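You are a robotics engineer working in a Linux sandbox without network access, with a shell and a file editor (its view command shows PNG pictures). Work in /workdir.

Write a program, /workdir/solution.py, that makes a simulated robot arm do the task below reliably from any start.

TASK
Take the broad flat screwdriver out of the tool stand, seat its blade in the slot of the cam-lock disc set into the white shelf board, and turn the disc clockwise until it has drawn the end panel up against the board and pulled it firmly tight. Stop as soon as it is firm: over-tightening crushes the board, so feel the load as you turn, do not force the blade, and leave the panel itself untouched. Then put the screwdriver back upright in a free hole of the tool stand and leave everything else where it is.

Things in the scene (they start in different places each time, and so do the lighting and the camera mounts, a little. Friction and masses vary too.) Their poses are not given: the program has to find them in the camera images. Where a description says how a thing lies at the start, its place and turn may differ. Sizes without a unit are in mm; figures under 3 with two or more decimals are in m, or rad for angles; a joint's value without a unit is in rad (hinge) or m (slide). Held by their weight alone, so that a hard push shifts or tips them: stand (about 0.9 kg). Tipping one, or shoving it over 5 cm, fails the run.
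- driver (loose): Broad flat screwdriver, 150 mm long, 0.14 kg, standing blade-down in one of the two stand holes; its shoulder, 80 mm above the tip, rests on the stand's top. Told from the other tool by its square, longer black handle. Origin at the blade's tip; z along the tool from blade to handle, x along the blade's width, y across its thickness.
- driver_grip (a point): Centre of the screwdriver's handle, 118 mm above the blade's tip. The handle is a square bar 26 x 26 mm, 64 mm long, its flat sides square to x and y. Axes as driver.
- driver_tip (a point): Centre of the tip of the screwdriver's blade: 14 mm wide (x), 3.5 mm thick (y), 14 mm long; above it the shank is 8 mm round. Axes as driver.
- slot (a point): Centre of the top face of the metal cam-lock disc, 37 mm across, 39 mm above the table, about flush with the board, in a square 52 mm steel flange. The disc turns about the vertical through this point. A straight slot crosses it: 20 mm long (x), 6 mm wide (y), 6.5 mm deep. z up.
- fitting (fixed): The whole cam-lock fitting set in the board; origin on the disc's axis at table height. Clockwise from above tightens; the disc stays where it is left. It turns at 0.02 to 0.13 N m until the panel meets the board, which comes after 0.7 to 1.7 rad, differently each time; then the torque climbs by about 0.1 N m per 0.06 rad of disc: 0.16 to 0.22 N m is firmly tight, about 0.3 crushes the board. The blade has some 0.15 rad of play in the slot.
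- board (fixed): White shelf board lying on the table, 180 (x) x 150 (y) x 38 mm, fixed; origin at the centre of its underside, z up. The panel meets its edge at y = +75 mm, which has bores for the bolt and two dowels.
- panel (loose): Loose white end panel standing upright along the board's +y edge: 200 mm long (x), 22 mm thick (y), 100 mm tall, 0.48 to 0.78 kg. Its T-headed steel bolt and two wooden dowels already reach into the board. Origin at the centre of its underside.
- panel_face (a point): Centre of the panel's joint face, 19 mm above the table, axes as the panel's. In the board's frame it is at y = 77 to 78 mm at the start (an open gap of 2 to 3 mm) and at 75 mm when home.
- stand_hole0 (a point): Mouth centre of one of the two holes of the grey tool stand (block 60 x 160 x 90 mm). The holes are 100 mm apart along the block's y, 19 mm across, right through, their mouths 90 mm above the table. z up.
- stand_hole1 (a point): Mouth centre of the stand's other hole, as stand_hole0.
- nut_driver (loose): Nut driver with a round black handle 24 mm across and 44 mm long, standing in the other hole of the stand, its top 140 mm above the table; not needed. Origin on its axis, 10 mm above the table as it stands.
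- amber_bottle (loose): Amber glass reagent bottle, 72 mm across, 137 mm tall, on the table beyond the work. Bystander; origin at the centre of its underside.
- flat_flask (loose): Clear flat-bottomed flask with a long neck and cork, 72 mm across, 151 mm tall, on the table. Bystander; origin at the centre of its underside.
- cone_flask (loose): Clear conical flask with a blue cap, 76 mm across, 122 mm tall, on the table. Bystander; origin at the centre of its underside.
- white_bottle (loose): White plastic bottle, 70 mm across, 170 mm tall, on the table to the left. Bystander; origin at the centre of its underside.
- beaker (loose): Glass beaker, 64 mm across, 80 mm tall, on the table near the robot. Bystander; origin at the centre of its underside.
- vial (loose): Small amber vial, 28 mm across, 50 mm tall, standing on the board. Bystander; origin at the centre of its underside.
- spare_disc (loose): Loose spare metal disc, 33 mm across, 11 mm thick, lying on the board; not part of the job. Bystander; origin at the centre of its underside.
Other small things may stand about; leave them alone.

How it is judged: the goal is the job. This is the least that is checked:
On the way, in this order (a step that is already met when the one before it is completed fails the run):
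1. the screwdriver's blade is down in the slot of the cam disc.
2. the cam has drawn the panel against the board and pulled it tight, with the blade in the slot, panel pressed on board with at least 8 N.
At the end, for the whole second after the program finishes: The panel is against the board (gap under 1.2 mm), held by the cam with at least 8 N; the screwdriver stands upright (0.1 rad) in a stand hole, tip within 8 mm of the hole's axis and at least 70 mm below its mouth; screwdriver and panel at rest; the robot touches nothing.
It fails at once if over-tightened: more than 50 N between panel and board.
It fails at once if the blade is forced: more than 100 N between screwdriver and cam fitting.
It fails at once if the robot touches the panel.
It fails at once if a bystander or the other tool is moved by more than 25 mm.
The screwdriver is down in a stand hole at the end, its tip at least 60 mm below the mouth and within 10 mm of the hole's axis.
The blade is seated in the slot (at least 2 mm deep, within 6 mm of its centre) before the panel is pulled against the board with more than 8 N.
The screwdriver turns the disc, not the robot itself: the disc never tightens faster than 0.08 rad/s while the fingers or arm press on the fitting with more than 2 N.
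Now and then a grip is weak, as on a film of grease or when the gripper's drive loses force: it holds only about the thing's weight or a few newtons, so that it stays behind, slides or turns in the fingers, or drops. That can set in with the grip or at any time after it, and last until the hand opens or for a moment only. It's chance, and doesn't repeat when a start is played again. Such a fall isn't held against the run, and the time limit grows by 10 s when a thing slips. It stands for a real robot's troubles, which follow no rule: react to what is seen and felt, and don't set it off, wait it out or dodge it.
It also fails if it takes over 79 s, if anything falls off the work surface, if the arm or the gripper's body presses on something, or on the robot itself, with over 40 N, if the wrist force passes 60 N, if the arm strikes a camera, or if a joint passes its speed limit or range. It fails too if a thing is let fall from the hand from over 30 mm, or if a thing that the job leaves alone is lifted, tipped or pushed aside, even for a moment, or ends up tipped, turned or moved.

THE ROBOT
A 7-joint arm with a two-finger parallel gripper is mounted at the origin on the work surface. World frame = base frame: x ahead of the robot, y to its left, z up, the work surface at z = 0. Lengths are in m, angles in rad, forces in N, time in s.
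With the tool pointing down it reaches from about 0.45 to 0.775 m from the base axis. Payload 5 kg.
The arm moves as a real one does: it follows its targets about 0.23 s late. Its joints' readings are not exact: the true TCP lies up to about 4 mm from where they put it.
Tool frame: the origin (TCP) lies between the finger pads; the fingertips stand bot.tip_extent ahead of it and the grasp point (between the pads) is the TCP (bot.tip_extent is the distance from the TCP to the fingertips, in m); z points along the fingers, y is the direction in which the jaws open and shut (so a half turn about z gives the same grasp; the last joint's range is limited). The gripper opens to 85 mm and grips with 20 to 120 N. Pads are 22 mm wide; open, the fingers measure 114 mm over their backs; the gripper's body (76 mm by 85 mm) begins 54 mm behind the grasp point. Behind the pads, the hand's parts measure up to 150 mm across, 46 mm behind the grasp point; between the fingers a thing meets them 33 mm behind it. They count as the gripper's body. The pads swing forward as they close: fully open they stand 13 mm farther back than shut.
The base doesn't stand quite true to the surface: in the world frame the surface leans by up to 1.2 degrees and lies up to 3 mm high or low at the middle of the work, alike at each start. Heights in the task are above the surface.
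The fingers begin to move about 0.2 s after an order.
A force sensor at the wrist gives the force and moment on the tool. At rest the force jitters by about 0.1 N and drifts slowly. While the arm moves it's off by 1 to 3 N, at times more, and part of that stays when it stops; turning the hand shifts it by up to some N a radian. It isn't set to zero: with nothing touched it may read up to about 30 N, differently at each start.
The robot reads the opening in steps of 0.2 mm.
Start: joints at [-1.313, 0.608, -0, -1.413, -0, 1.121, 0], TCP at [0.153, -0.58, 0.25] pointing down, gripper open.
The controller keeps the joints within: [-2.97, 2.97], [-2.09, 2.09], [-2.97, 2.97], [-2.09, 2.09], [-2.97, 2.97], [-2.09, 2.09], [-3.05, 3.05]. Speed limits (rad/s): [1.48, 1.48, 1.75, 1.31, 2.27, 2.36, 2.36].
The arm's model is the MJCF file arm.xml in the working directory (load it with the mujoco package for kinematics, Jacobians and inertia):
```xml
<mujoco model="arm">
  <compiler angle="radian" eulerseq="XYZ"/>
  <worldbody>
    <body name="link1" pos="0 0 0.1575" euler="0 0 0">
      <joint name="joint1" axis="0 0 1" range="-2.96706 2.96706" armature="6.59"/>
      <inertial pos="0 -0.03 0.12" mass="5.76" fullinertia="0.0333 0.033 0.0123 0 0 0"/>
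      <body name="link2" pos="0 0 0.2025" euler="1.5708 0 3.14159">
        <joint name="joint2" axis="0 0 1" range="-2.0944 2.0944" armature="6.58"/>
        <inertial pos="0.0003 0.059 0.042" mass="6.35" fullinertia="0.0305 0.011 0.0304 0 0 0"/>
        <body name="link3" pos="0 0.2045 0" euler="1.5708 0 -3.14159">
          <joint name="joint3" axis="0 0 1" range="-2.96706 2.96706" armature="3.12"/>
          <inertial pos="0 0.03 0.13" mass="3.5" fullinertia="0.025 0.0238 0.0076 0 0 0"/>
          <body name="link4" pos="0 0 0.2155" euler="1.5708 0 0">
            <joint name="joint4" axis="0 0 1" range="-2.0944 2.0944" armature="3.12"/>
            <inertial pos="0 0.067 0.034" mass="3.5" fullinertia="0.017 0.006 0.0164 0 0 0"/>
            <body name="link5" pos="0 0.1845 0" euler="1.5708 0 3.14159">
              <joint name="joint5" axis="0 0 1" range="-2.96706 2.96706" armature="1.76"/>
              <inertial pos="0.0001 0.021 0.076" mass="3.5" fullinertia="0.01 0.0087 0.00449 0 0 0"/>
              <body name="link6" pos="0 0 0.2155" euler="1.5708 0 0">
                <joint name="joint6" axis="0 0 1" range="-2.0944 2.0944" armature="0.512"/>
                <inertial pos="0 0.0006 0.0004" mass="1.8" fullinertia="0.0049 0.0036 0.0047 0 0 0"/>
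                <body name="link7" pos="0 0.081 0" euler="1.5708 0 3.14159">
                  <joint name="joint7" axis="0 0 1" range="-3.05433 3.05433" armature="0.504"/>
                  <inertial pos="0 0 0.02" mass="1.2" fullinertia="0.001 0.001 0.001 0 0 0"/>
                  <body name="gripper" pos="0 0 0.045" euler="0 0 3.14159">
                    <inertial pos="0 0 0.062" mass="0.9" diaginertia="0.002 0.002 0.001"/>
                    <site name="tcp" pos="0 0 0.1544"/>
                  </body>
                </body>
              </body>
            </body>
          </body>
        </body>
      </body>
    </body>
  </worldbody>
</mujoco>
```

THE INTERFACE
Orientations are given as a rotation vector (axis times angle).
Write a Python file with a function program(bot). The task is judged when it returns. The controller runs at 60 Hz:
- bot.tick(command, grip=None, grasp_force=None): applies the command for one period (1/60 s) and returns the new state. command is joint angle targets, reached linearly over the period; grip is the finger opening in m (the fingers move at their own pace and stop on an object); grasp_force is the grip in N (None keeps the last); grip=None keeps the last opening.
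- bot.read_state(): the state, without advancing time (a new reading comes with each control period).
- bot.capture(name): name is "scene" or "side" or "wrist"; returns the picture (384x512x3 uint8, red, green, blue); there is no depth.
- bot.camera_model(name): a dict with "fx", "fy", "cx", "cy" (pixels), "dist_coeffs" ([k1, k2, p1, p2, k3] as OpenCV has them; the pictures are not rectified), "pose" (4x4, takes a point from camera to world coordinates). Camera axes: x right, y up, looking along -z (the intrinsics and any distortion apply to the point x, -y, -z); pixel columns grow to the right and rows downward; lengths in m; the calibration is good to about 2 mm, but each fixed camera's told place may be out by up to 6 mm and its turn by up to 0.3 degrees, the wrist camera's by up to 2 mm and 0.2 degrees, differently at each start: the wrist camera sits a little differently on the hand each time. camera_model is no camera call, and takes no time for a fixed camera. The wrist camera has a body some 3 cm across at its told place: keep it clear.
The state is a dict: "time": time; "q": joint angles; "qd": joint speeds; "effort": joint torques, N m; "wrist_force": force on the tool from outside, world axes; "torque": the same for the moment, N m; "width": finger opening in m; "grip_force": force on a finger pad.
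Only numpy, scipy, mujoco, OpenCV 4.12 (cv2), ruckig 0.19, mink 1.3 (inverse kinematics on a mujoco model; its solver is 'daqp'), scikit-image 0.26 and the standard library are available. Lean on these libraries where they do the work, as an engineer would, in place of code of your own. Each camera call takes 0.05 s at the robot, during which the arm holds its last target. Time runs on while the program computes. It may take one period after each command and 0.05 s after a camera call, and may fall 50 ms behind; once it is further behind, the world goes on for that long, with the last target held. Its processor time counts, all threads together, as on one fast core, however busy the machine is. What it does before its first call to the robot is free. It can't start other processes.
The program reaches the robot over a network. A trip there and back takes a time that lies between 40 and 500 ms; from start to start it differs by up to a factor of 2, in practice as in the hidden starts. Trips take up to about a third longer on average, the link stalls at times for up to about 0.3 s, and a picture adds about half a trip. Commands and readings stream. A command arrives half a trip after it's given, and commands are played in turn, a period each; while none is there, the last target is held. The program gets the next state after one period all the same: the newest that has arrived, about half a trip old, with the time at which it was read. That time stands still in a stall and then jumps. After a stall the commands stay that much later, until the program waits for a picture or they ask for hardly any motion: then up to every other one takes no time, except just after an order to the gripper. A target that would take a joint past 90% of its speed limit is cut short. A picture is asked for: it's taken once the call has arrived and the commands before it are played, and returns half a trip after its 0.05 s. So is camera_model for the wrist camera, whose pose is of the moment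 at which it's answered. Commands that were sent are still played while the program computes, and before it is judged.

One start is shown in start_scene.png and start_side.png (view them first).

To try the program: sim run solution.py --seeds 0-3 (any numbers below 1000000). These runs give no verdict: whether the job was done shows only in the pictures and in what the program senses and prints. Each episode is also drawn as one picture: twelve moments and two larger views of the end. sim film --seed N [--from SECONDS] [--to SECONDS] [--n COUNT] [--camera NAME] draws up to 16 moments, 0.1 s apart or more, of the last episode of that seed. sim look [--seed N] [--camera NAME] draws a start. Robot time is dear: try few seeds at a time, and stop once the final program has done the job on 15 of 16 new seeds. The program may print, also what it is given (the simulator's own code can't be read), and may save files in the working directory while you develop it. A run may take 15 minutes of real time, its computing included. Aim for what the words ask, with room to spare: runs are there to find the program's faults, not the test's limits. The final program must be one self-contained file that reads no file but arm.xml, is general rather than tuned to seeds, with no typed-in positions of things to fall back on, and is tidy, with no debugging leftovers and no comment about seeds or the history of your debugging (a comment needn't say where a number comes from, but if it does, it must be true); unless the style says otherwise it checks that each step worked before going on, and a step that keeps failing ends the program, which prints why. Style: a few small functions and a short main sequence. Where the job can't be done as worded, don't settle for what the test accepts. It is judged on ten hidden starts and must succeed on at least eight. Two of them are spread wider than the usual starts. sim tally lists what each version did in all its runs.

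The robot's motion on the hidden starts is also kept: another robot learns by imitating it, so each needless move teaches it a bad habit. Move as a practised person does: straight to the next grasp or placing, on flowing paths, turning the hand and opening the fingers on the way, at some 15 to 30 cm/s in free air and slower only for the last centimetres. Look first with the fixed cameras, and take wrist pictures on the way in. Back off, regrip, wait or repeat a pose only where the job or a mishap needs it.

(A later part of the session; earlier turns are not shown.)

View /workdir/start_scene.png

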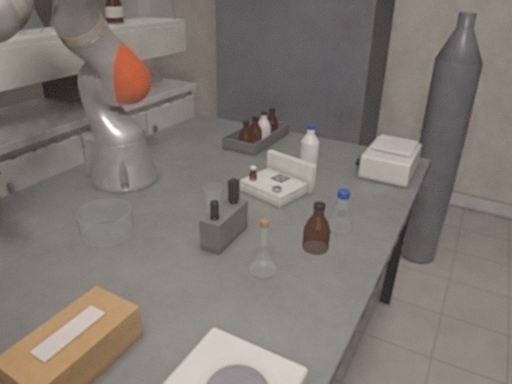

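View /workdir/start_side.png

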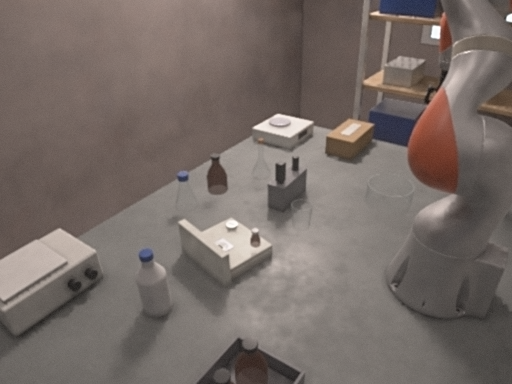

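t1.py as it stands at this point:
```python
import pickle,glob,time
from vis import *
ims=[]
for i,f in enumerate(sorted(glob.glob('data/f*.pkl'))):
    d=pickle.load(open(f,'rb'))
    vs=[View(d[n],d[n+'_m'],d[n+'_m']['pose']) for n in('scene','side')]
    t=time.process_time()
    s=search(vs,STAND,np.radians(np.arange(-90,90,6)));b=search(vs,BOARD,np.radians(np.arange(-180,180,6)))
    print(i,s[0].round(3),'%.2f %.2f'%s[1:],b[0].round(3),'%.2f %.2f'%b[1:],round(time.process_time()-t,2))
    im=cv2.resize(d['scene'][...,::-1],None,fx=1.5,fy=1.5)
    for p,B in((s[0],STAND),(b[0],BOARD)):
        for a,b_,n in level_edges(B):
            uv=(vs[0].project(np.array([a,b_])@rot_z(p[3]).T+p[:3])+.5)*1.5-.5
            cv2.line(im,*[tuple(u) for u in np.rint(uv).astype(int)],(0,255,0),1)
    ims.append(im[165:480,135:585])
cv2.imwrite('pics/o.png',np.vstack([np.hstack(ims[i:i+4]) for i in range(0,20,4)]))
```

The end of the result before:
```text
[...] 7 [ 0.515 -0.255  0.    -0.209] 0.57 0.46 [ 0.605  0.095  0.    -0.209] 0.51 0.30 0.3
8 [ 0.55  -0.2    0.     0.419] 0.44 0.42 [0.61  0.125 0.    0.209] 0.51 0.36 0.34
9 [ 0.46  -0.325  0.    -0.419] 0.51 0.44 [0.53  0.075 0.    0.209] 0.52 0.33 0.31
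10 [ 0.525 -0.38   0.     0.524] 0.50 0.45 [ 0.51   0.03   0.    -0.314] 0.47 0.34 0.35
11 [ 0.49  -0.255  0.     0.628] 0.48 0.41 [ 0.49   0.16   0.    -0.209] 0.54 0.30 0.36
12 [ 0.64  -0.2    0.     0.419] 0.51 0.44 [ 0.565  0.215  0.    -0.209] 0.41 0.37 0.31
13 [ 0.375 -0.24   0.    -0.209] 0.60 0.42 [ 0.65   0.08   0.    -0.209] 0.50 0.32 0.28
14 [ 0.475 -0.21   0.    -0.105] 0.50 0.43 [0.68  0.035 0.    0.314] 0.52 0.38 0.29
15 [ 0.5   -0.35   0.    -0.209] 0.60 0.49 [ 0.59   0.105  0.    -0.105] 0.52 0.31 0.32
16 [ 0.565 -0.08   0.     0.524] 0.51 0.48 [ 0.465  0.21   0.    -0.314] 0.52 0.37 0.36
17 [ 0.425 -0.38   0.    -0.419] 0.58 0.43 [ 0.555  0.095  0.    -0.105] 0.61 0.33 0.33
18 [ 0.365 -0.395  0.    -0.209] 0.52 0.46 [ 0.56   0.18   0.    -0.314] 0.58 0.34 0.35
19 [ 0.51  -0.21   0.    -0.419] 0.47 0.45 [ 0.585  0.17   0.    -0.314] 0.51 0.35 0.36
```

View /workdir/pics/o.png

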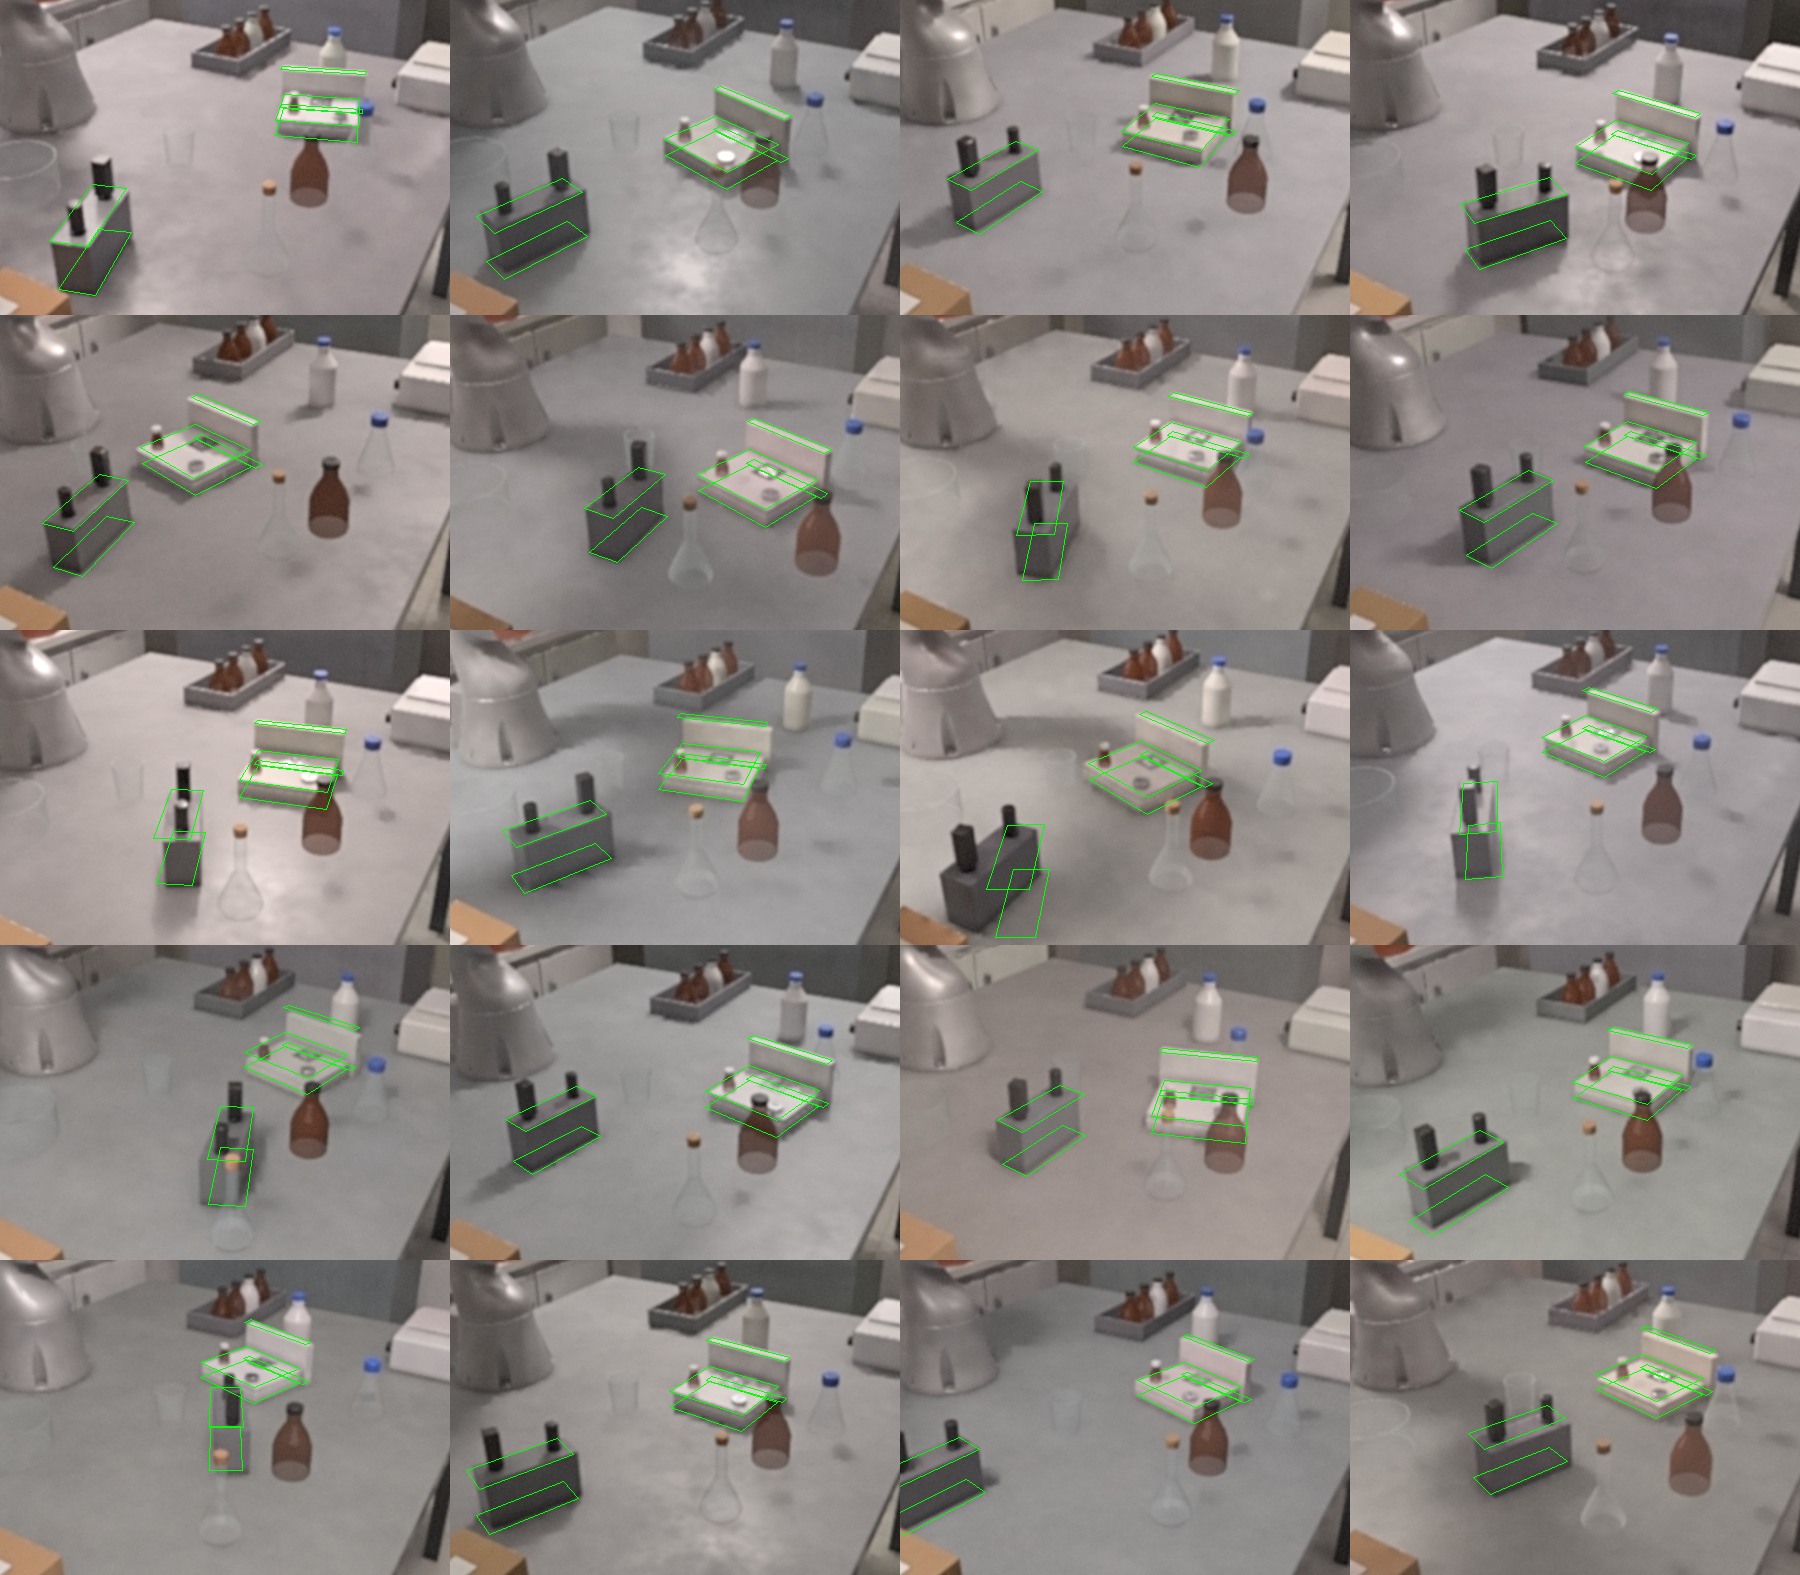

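```bash
cd /workdir; python - <<'E'
s=open('vis.py').read()
s=s[:s.index('CELL=.005')]+'''
CELL=.005
PAD=30
GRID=np.dstack([*np.meshgrid(np.arange(.1,.95,CELL),np.arange(-.7,.7,CELL)),np.zeros((280,170))])
def shifted(image,offset):
    c,r=np.rint(offset[:2]/CELL).astype(int)+PAD
    return image[r:r+image.shape[0]-2*PAD,c:c+image.shape[1]-2*PAD]
def outline_scores(view, boxes, yaws):
    edges=list(level_edges(boxes))
    ts=np.linspace(.08,.92,7)[:,None]
    pts=np.array([a+ts*(b-a) for a,b,n in edges])
    grads={}
    for z in set(pts[:,0,2]):
        gy,gx=np.gradient(cv2.GaussianBlur(view.sample(GRID+[0,0,z]),(0,0),1.0))
        k=1/np.sqrt(gx*gx+gy*gy+.02**2)
        grads[z]=gx*k,gy*k
    scores=[]
    for yaw in yaws:
        R=rot_z(yaw); s=0;cnt=0
        vis=~hidden(pts.reshape(-1,3),(view.eye-GRID.mean((0,1)))@R,boxes).reshape(len(pts),-1)
        for (a,b,n),p,ok in zip(edges,pts,vis):
            if ok.sum()<4: continue
            gx,gy=grads[p[0,2]]; n=(R@n).astype(np.float32)
            g=gx*n[0]+gy*n[1]
            w=float(np.linalg.norm(b-a)**.5)
            s=s+(sum(shifted(g,o) for o in p[ok]@R.T)/int(ok.sum()))**2*w;cnt+=w
        scores.append(s/cnt)
    return np.array(scores)
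def handle_map(view,top):
    side=np.cross(GRID-view.eye,[0,0,1]); side*=.022/np.linalg.norm(side,axis=2,keepdims=True)
    at=lambda z,k=0: view.sample(GRID+[0,0,z]+k*side)
    zs=np.linspace(.108,top-.006,4)
    bar=sum(np.clip(np.minimum(at(z,1),at(z,-1))-at(z),-.2,.4) for z in zs)/4
    cap=np.clip(at(top+.015)-at(top-.003),0,.4)
    return bar+.5*cap
def best_pose(scores,yaws):
    total=sum(np.array([cv2.GaussianBlur(cv2.dilate(s,np.ones((3,3))),(0,0),.8) for s in v]) for v in scores)/len(scores)
    k,r,c=np.unravel_index(total.argmax(),total.shape)
    m=total.max(0).copy(); best=m.max(); m[max(r-8,0):r+9,max(c-8,0):c+9]=0
    return np.r_[GRID[r+PAD,c+PAD],yaws[k]],best,m.max(),total[(k+len(yaws)//2)%len(yaws)].max()
YAWS=np.radians(np.arange(-180,180,6))
def find_board(views):
    return best_pose([outline_scores(v,BOARD,YAWS) for v in views],YAWS)
def find_stand(views):
    scores=[]
    for v in views:
        s=np.tile(outline_scores(v,STAND,YAWS[:30]),(2,1,1))
        long,short=handle_map(v,.16),handle_map(v,.14)
        for k,yaw in enumerate(YAWS):
            o=rot_z(yaw)@[0,.05,0]
            s[k]+=.7*(shifted(long,o)+shifted(short,-o))
        scores.append(s)
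    return best_pose(scores,YAWS)
'''
open('vis.py','w').write(s)
s=open('t1.py').read()
s=s.replace("search(vs,STAND,np.radians(np.arange(-90,90,6)))","find_stand(vs)").replace("search(vs,BOARD,np.radians(np.arange(-180,180,6)))","find_board(vs)").replace('%.2f %.2f','%.2f %.2f %.2f')
s=s.replace("    ims.append","    cv2.circle(im,tuple(np.rint(1.5*vs[0].project(s[0][:3]+rot_z(s[0][3])@[0,.05,.16])).astype(int)),3,(0,0,255),-1)\n    ims.append")
open('t1.py','w').write(s)
E
python t1.py
```

View /workdir/pics/o.png

```text
0 [ 0.495 -0.395  0.     0.209] 1.10 0.89 0.93 [0.61  0.25  0.    0.314] 0.51 0.37 0.36 0.87
1 [ 0.44  -0.35   0.    -0.314] 1.39 0.76 1.19 [ 0.58   0.05   0.    -0.314] 0.55 0.33 0.33 0.84
2 [ 0.4   -0.28   0.     2.932] 1.34 0.86 1.11 [0.58  0.09  0.    0.105] 0.54 0.36 0.34 0.86
3 [ 0.57  -0.285  0.     2.618] 1.44 0.86 1.11 [ 0.615  0.065  0.    -0.105] 0.57 0.34 0.33 0.9
4 [ 0.425 -0.315  0.     0.105] 1.24 0.86 1.07 [ 0.435 -0.015  0.    -0.314] 0.65 0.36 0.34 0.89
5 [ 0.52  -0.195  0.     0.   ] 1.35 0.86 1.05 [ 0.66   0.035  0.    -0.314] 0.60 0.35 0.33 0.85
6 [ 0.51  -0.275  0.    -2.827] 1.29 0.90 1.13 [ 0.585  0.13   0.    -0.105] 0.63 0.36 0.35 0.69
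7 [ 0.515 -0.255  0.     2.932] 1.42 0.97 1.12 [ 0.605  0.095  0.    -0.209] 0.56 0.35 0.32 0.72
8 [ 0.565 -0.2    0.     0.628] 1.13 0.87 1.02 [0.6   0.135 0.    0.209] 0.53 0.40 0.41 0.79
9 [ 0.46  -0.32   0.    -0.419] 1.25 0.80 1.10 [0.53  0.075 0.    0.209] 0.56 0.35 0.36 0.79
10 [ 0.495 -0.395  0.    -3.037] 1.31 0.92 1.02 [ 0.51   0.025  0.    -0.314] 0.58 0.36 0.33 0.8
11 [ 0.485 -0.265  0.    -2.513] 1.13 0.84 0.93 [ 0.49   0.16   0.    -0.209] 0.59 0.32 0.33 0.79
12 [ 0.64  -0.2    0.     0.314] 1.22 0.89 1.11 [ 0.565  0.215  0.    -0.209] 0.45 0.37 0.31 0.79
13 [ 0.375 -0.24   0.     2.932] 1.44 0.86 1.18 [ 0.655  0.08   0.    -0.105] 0.52 0.35 0.34 0.8
14 [ 0.47  -0.21   0.     3.037] 1.35 0.83 1.07 [0.68  0.035 0.    0.314] 0.56 0.44 0.40 0.84
15 [ 0.5   -0.345  0.     2.827] 1.43 0.94 1.15 [ 0.59   0.105  0.    -0.105] 0.56 0.34 0.34 0.75
16 [ 0.56  -0.065  0.    -2.618] 1.16 1.03 1.12 [ 0.465  0.21   0.    -0.314] 0.58 0.35 0.36 0.83
17 [ 0.43  -0.38   0.     2.723] 1.45 0.81 1.17 [ 0.555  0.1    0.    -0.105] 0.64 0.34 0.36 0.79
18 [ 0.37  -0.39   0.     2.932] 1.31 0.90 1.03 [ 0.56   0.175  0.    -0.314] 0.61 0.35 0.38 0.8
19 [ 0.52  -0.21   0.     2.723] 1.34 0.83 1.11 [ 0.585  0.16   0.    -0.314] 0.58 0.36 0.37 0.72
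```

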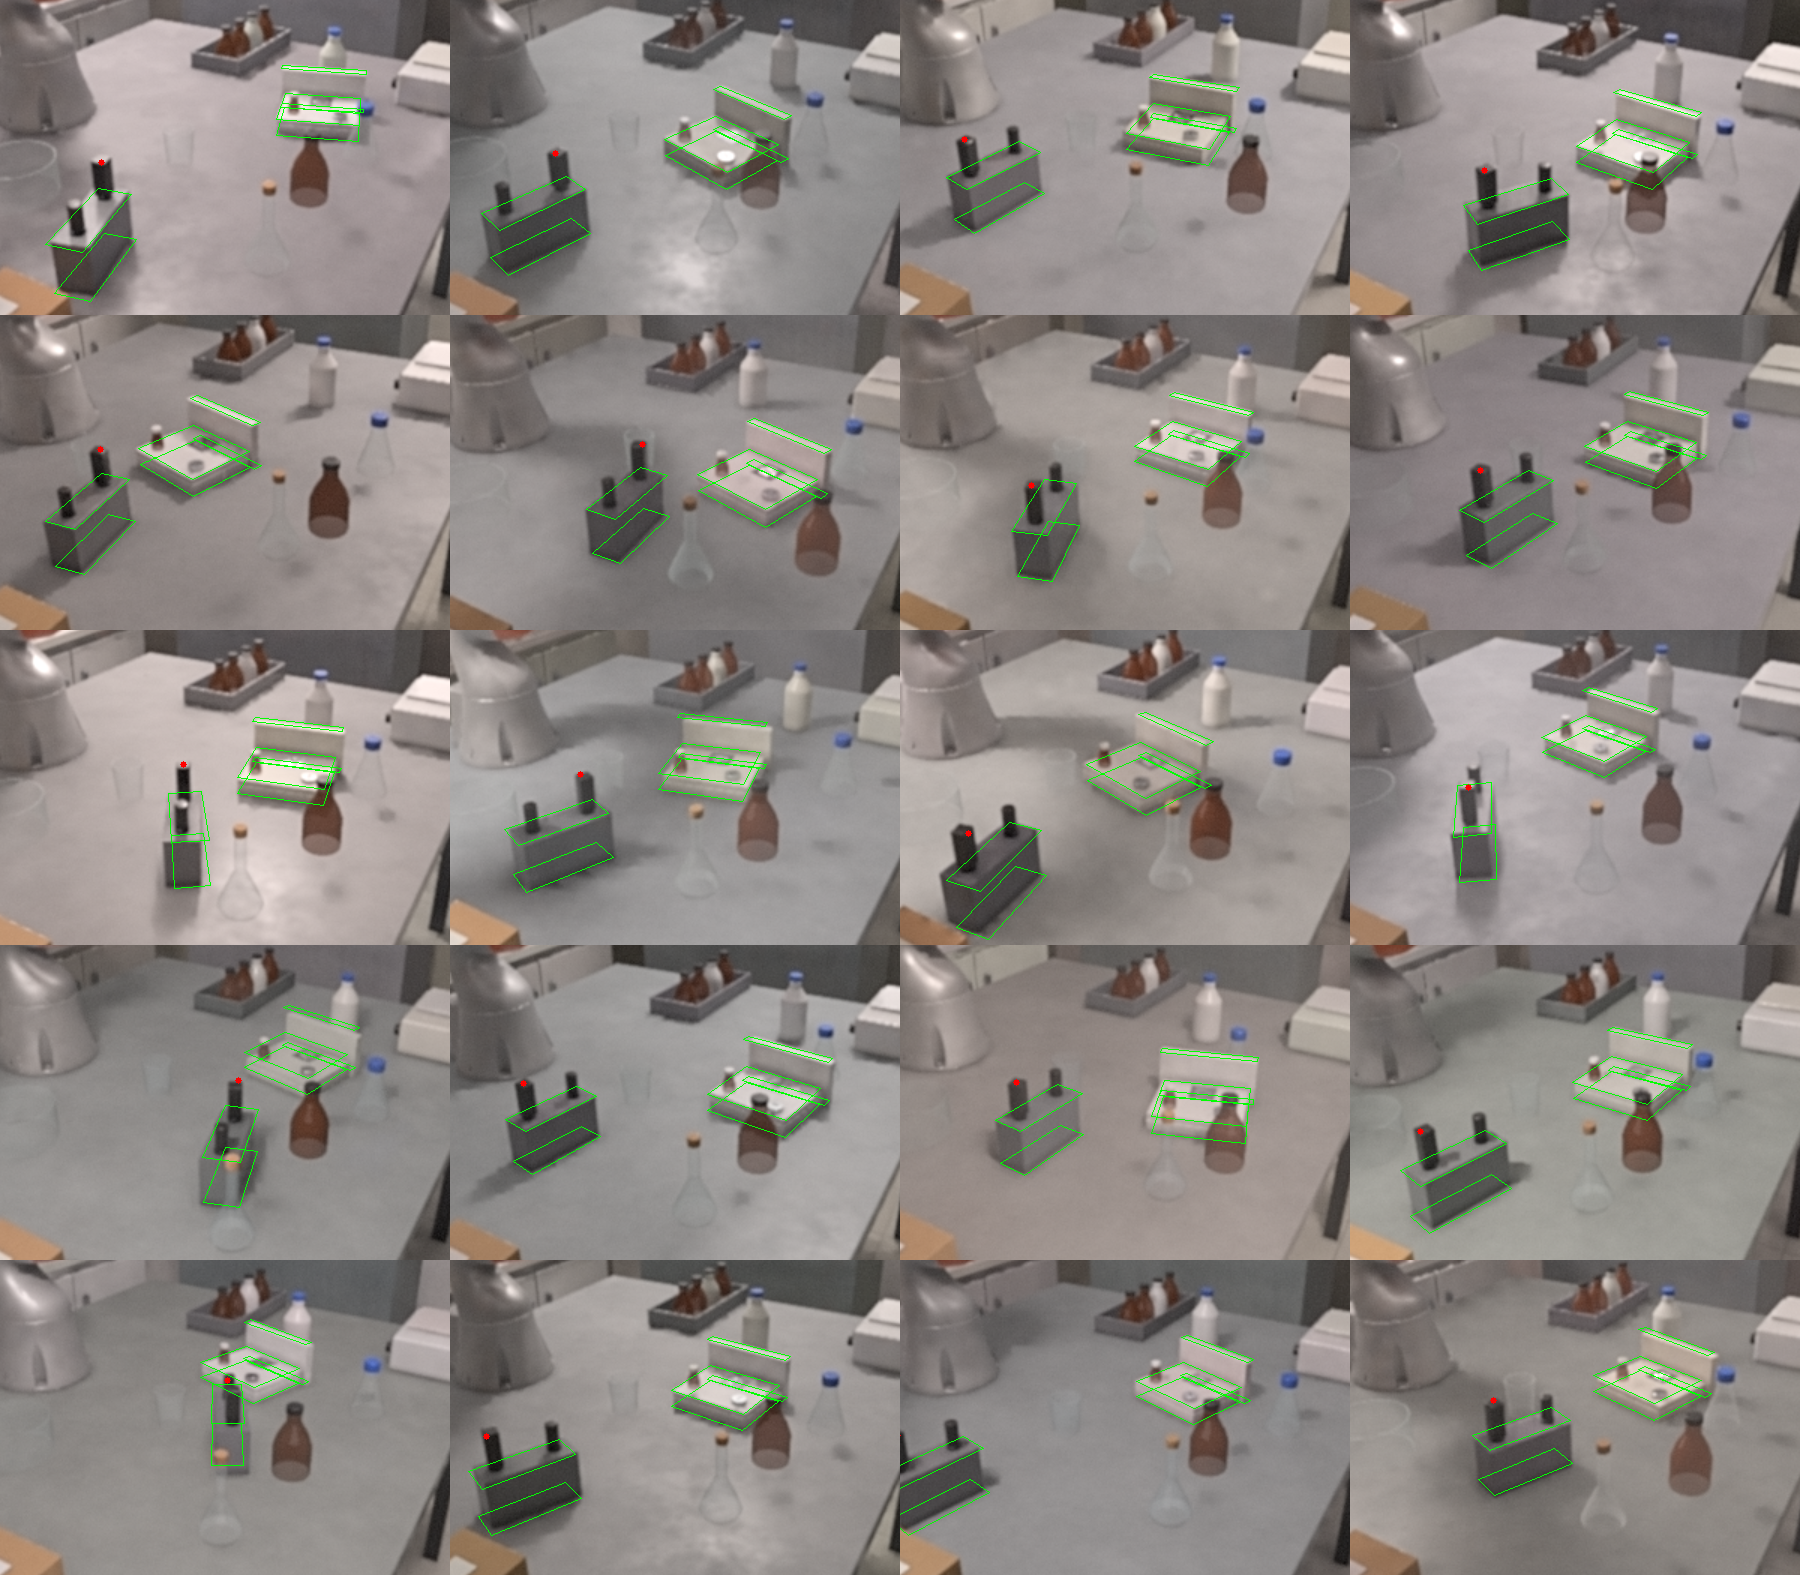

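```bash
cd /workdir; cat > mot.py <<'E'
import mink, mujoco
from scipy.spatial.transform import Rotation
DT=1/60
DOWN=np.diag([-1.,1,-1])
class Arm:
    def __init__(self,bot):
        self.bot=bot
        self.model=mujoco.MjModel.from_xml_path('arm.xml')
        self.data=mujoco.MjData(self.model)
        self.ik=mink.Configuration(self.model)
        self.task=mink.FrameTask('tcp','site',1.0,0.5)
        self.elbow=mink.PostureTask(self.model,cost=[0,0,.3,0,0,0,0]); self.elbow.set_target(np.zeros(7))
        self.state=bot.read_state()
        self.ik.update(self.state['q'])
        T=self.fk(self.state['q'])
        self.target=np.r_[T[:3,3],np.arctan2(T[1,1],T[0,1])-np.pi/2]
        self.log=[]
    def fk(self,q):
        self.data.qpos[:]=q; mujoco.mj_kinematics(self.model,self.data)
        T=np.eye(4); T[:3,:3]=self.data.site_xmat[0].reshape(3,3); T[:3,3]=self.data.site_xpos[0]
        return T
    def step(self,pose,**k):
        self.target=np.array(pose)
        self.task.set_target(mink.SE3.from_rotation_and_translation(mink.SO3.from_matrix(rot_z(pose[3])@DOWN),self.target[:3]))
        for _ in range(2):
            self.ik.integrate_inplace(mink.solve_ik(self.ik,[self.task,self.elbow],1.0,'daqp',damping=1e-6),1.0)
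        self.state=self.bot.tick(self.ik.q,**k)
        self.log.append((self.target,self.ik.q,self.state))
    def move(self,goal,T,**k):
        a=self.target;n=int(T/DT)
        for u in np.arange(1,n+1)/n: self.step(a+(np.array(goal)-a)*u**3*(10-15*u+6*u*u),**k)
    def hold(self,T,**k): self.move(self.target,T,**k)
E
cat > p1.py <<'E'
import pickle,time
def program(bot):
    arm=Arm(bot); D={'w':[]}
    mount=np.linalg.inv(arm.fk(arm.state['q']))@bot.camera_model('wrist')['pose']
    print(mount.round(4),arm.target)
    vs=[]
    for n in('scene','side'):
        D[n]=bot.capture(n);m=D[n+'_m']=bot.camera_model(n);vs.append(View(D[n],m,m['pose']))
    s=find_stand(vs)[0];b=find_board(vs)[0];D['stand']=s;D['board']=b
    print(s,b)
    def snap(tag):
        arm.hold(.5);im=bot.capture('wrist');m=bot.camera_model('wrist');D['w'].append((tag,im,m,bot.read_state()))
    h=s[:3]+rot_z(s[3])@[0,.05,0]; y=(s[3]+np.pi/2)%np.pi-np.pi/2
    arm.move([h[0],h[1],.27,y],2.2);snap('s0')
    arm.move([h[0],h[1],.21,y],.7);snap('s1')
    arm.move([h[0],h[1],.27,y],.6)
    c=b[:3]+rot_z(b[3])@[0,.02,0]
    arm.move([c[0],c[1],.25,b[3]],2);snap('b0')
    arm.move([c[0],c[1],.2,b[3]+1.2],1.5);snap('b1')
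    arm.move([c[0],c[1],.2,b[3]-.8],5);snap('b2')
    D['log']=arm.log;D['mount']=mount
    pickle.dump(D,open(f'data/g{time.time():.3f}.pkl','wb'))
E
cat vis.py mot.py p1.py > probe1.py; sim run probe1.py --seeds 0-3
cat > v1.py <<'E'
import pickle,glob,cv2,numpy as np
rows=[]
for f in sorted(glob.glob('data/g*.pkl')):
    d=pickle.load(open(f,'rb')); rows.append(np.hstack([w[1][...,::-1] for w in d['w'][:4]]))
cv2.imwrite('pics/o.png',np.vstack(rows))
E
python v1.py
```

View /workdir/pics/o.png

```text
seed 0: ran (17.87 s, 0.52 s of it while the program computed)
  peaks (forces smoothed over 0.04 s; joint_speed as a share of its limit): {'wrist_N': 4.56, 'joint_speed': 0.89}
  printed:
    [[-4.000e-04  9.623e-01  2.719e-01  6.900e-02]
     [ 1.000e+00  4.000e-04  0.000e+00  1.740e-02]
     [-1.000e-04  2.719e-01 -9.623e-01 -1.243e-01]
     [ 0.000e+00  0.000e+00  0.000e+00  1.000e+00]] [ 0.15296794 -0.58016181  0.25032045 -4.45459362]
    [ 0.44       -0.35        0.         -0.31415927] [ 0.58        0.05        0.         -0.31415927]
seed 1: ran (17.41 s, 0.51 s of it while the program computed)
  peaks (forces smoothed over 0.04 s; joint_speed as a share of its limit): {'wrist_N': 5.79, 'joint_speed': 0.89}
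  printed:
    [[-4.000e-04  9.623e-01  2.719e-01  6.900e-02]
     [ 1.000e+00  4.000e-04  0.000e+00  1.740e-02]
     [-1.000e-04  2.719e-01 -9.623e-01 -1.243e-01]
     [ 0.000e+00  0.000e+00  0.000e+00  1.000e+00]] [ 0.15296664 -0.5801581   0.2503177  -4.45458845]
    [ 0.495      -0.395       0.          0.20943951] [0.6        0.27       0.         0.31415927]
seed 2: ran (17.88 s, 0.66 s of it while the program computed)
  peaks (forces smoothed over 0.04 s; joint_speed as a share of its limit): {'wrist_N': 8.94, 'joint_speed': 0.89}
  printed:
    [[-4.000e-04  9.623e-01  2.719e-01  6.900e-02]
     [ 1.000e+00  4.000e-04  0.000e+00  1.740e-02]
     [-1.000e-04  2.719e-01 -9.623e-01 -1.243e-01]
     [ 0.000e+00  0.000e+00  0.000e+00  1.000e+00]] [ 0.15296938 -0.58015794  0.25031862 -4.45458335]
    [ 0.425      -0.315       0.          0.10471976] [ 0.435      -0.015       0.         -0.31415927]
seed 3: ran (17.47 s, 0.59 s of it while the program computed)
  peaks (forces smoothed over 0.04 s; joint_speed as a share of its limit): {'wrist_N': 4.62, 'joint_speed': 0.89}
  printed:
    [[-4.000e-04  9.623e-01  2.719e-01  6.900e-02]
     [ 1.000e+00  4.000e-04  0.000e+00  1.740e-02]
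     [-1.000e-04  2.719e-01 -9.623e-01 -1.243e-01]
     [ 0.000e+00  0.000e+00  0.000e+00  1.000e+00]] [ 0.15296812 -0.58015934  0.25031883 -4.45459294]
    [ 0.4        -0.28        0.          2.93215314] [0.575      0.09       0.         0.10471976]
seed 0 drawn, picture: /workdir/pics/film_24_0.png
seed 1 drawn, picture: /workdir/pics/film_24_1.png
seed 2 drawn, picture: /workdir/pics/film_24_2.png
seed 3 drawn, picture: /workdir/pics/film_24_3.png
4 run
```

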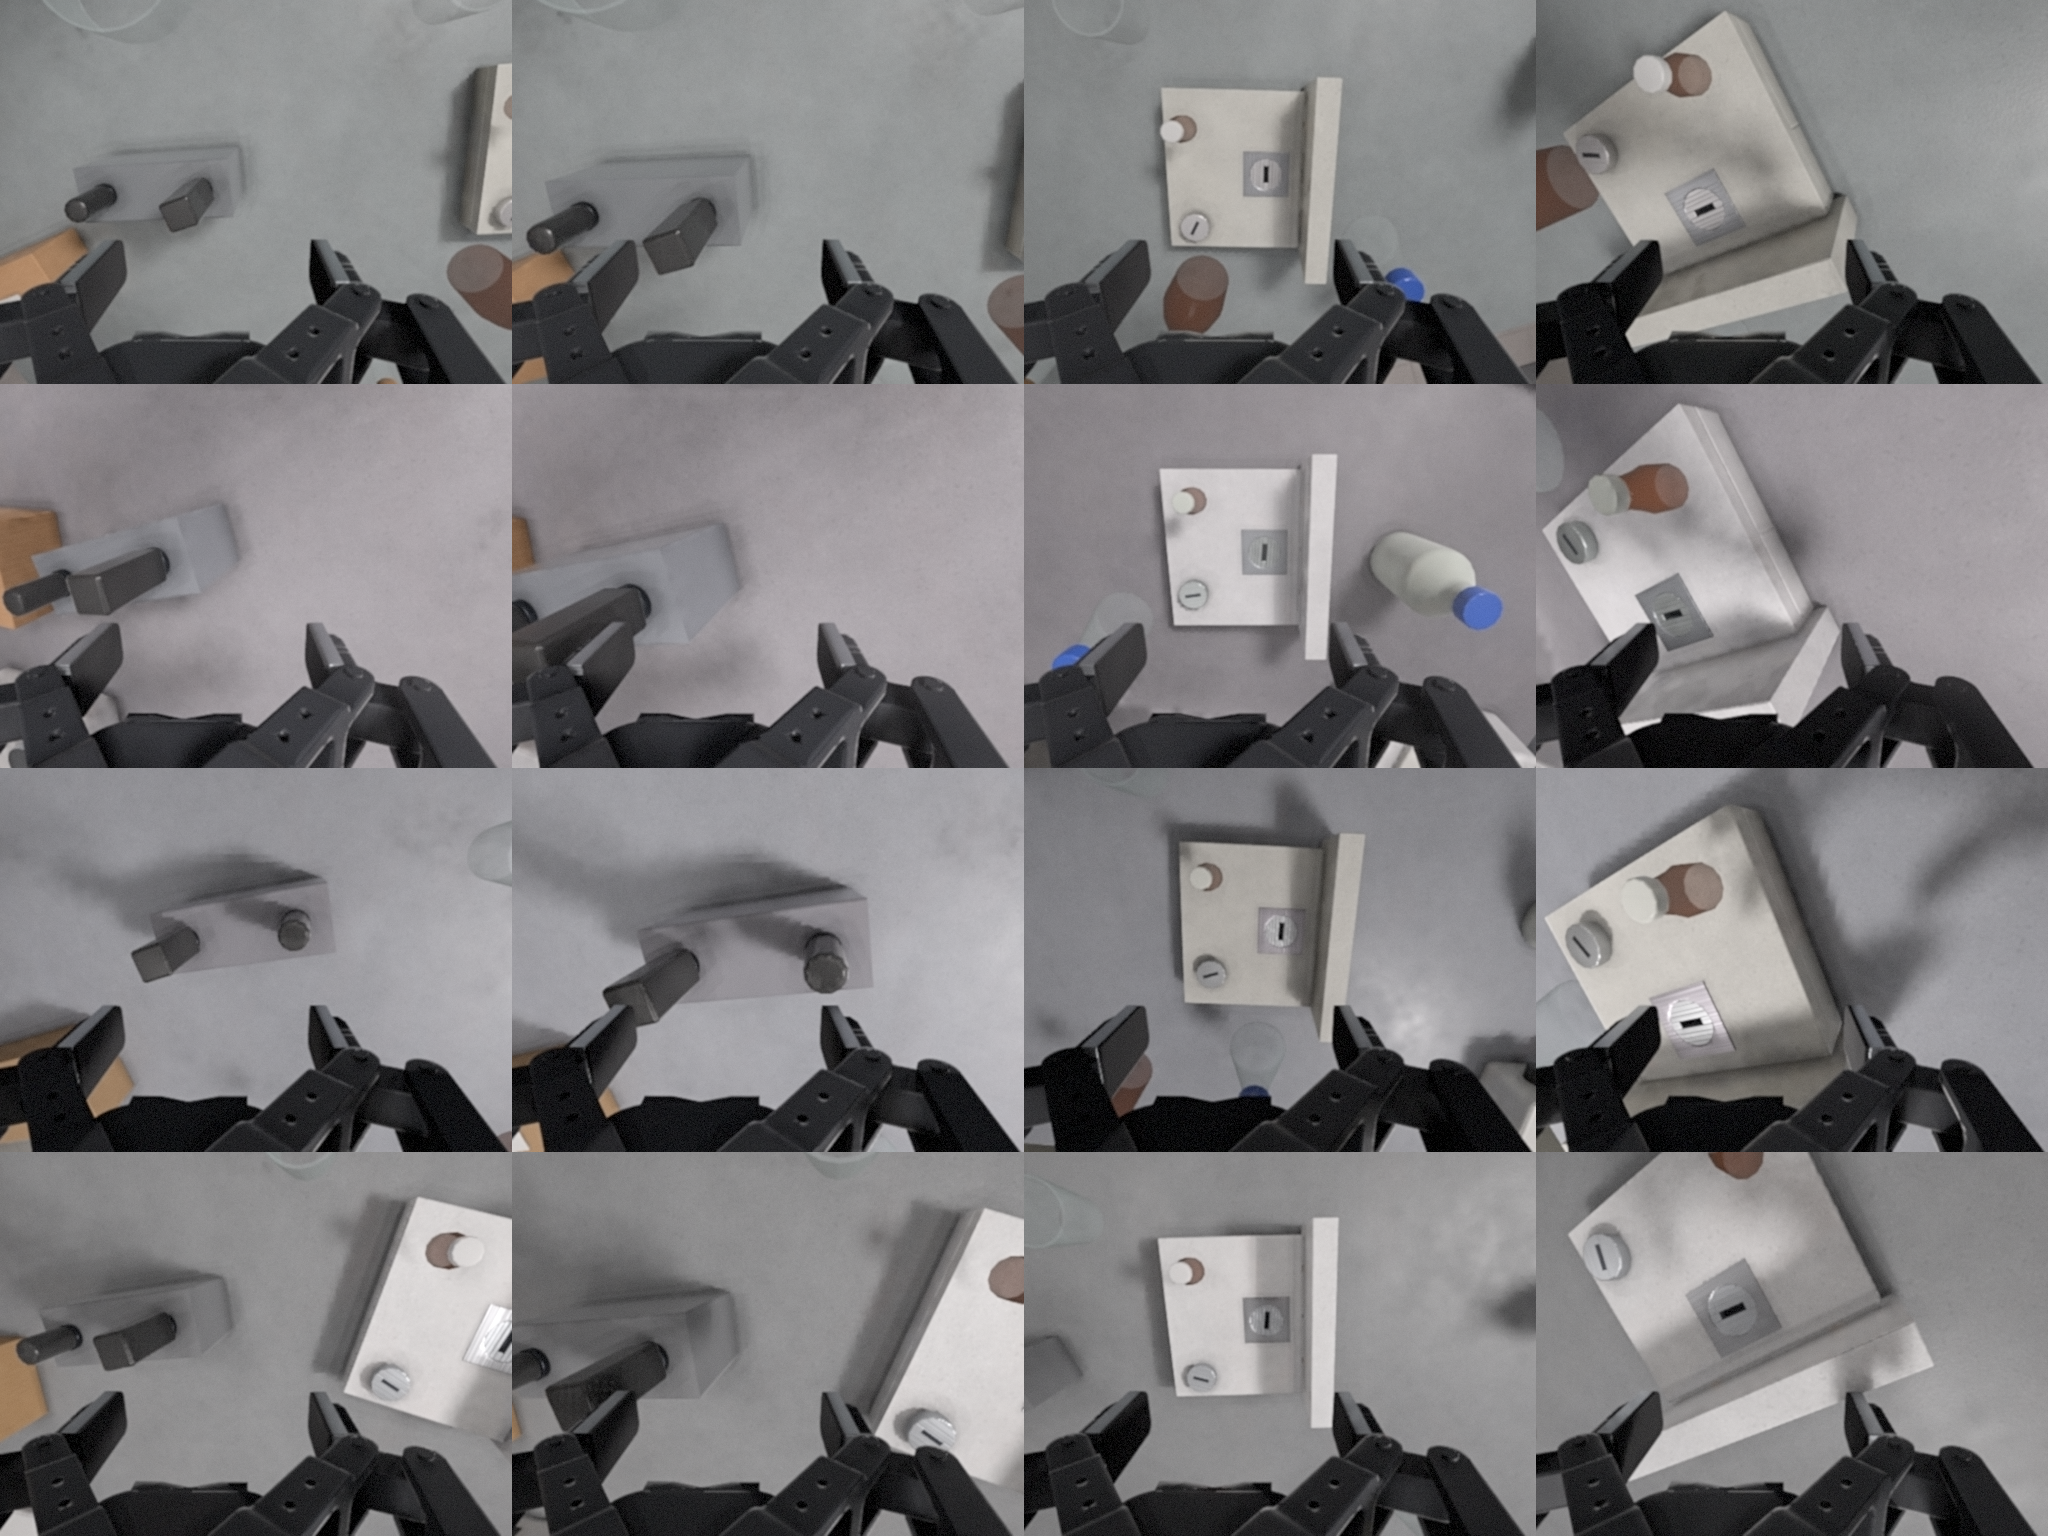

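```bash
cd /workdir; cat > plot.py <<'E'
import numpy as np,cv2
def plot(panels,fn,W=1500,H=190):
    out=[]
    for name,t,ys in panels:
        im=np.full((H,W,3),255,np.uint8); ys=np.array(ys).reshape(len(t),-1); t=np.array(t)
        lo,hi=np.nanmin(ys),np.nanmax(ys); hi+=1e-9
        X=70+(t-t.min())/(np.ptp(t)+1e-9)*(W-80)
        for v in np.linspace(lo,hi,5):
            y=int(H-15-(v-lo)/(hi-lo)*(H-30)); cv2.line(im,(70,y),(W,y),(225,)*3); cv2.putText(im,'%.3f'%v,(0,y+4),0,.4,(0,0,0))
        for s in range(int(np.ceil(t.min())),int(t.max())+1):
            x=int(70+(s-t.min())/np.ptp(t)*(W-80)); cv2.line(im,(x,0),(x,H),(225,)*3); cv2.putText(im,str(s),(x,H-2),0,.35,(0,0,0))
        for y,c in zip(ys.T,[(0,0,220),(0,160,0),(220,0,0),(0,0,0),(200,0,200)]):
            cv2.polylines(im,[np.c_[X,H-15-(y-lo)/(hi-lo)*(H-30)].astype(np.int32)],False,c,1,cv2.LINE_AA)
        cv2.putText(im,name,(80,14),0,.5,(0,0,0)); out.append(im)
    cv2.imwrite(fn,np.vstack(out))
E
cat > v2.py <<'E'
import pickle,glob
from plot import *
d=pickle.load(open(sorted(glob.glob('data/g*.pkl'))[0],'rb'))
L=d['log'];t=[l[2]['time'] for l in L];g=lambda k:np.array([l[2][k] for l in L]);qc=np.array([l[1] for l in L])
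F=g('wrist_force');M=g('torque');q=g('q')
plot([('q7',t,np.c_[qc[:,6],q[:,6]]),('q1',t,np.c_[qc[:,0],q[:,0]]),('err',t,np.clip((qc-q)[:,[0,1,3,6]],-.005,.005)),('F',t,F-F[0]),('M',t,M-M[0]),('Mz',t,M[:,2]),('eff7',t,g('effort')[:,6])],'pics/o.png')
E
python v2.py
```

View /workdir/pics/o.png

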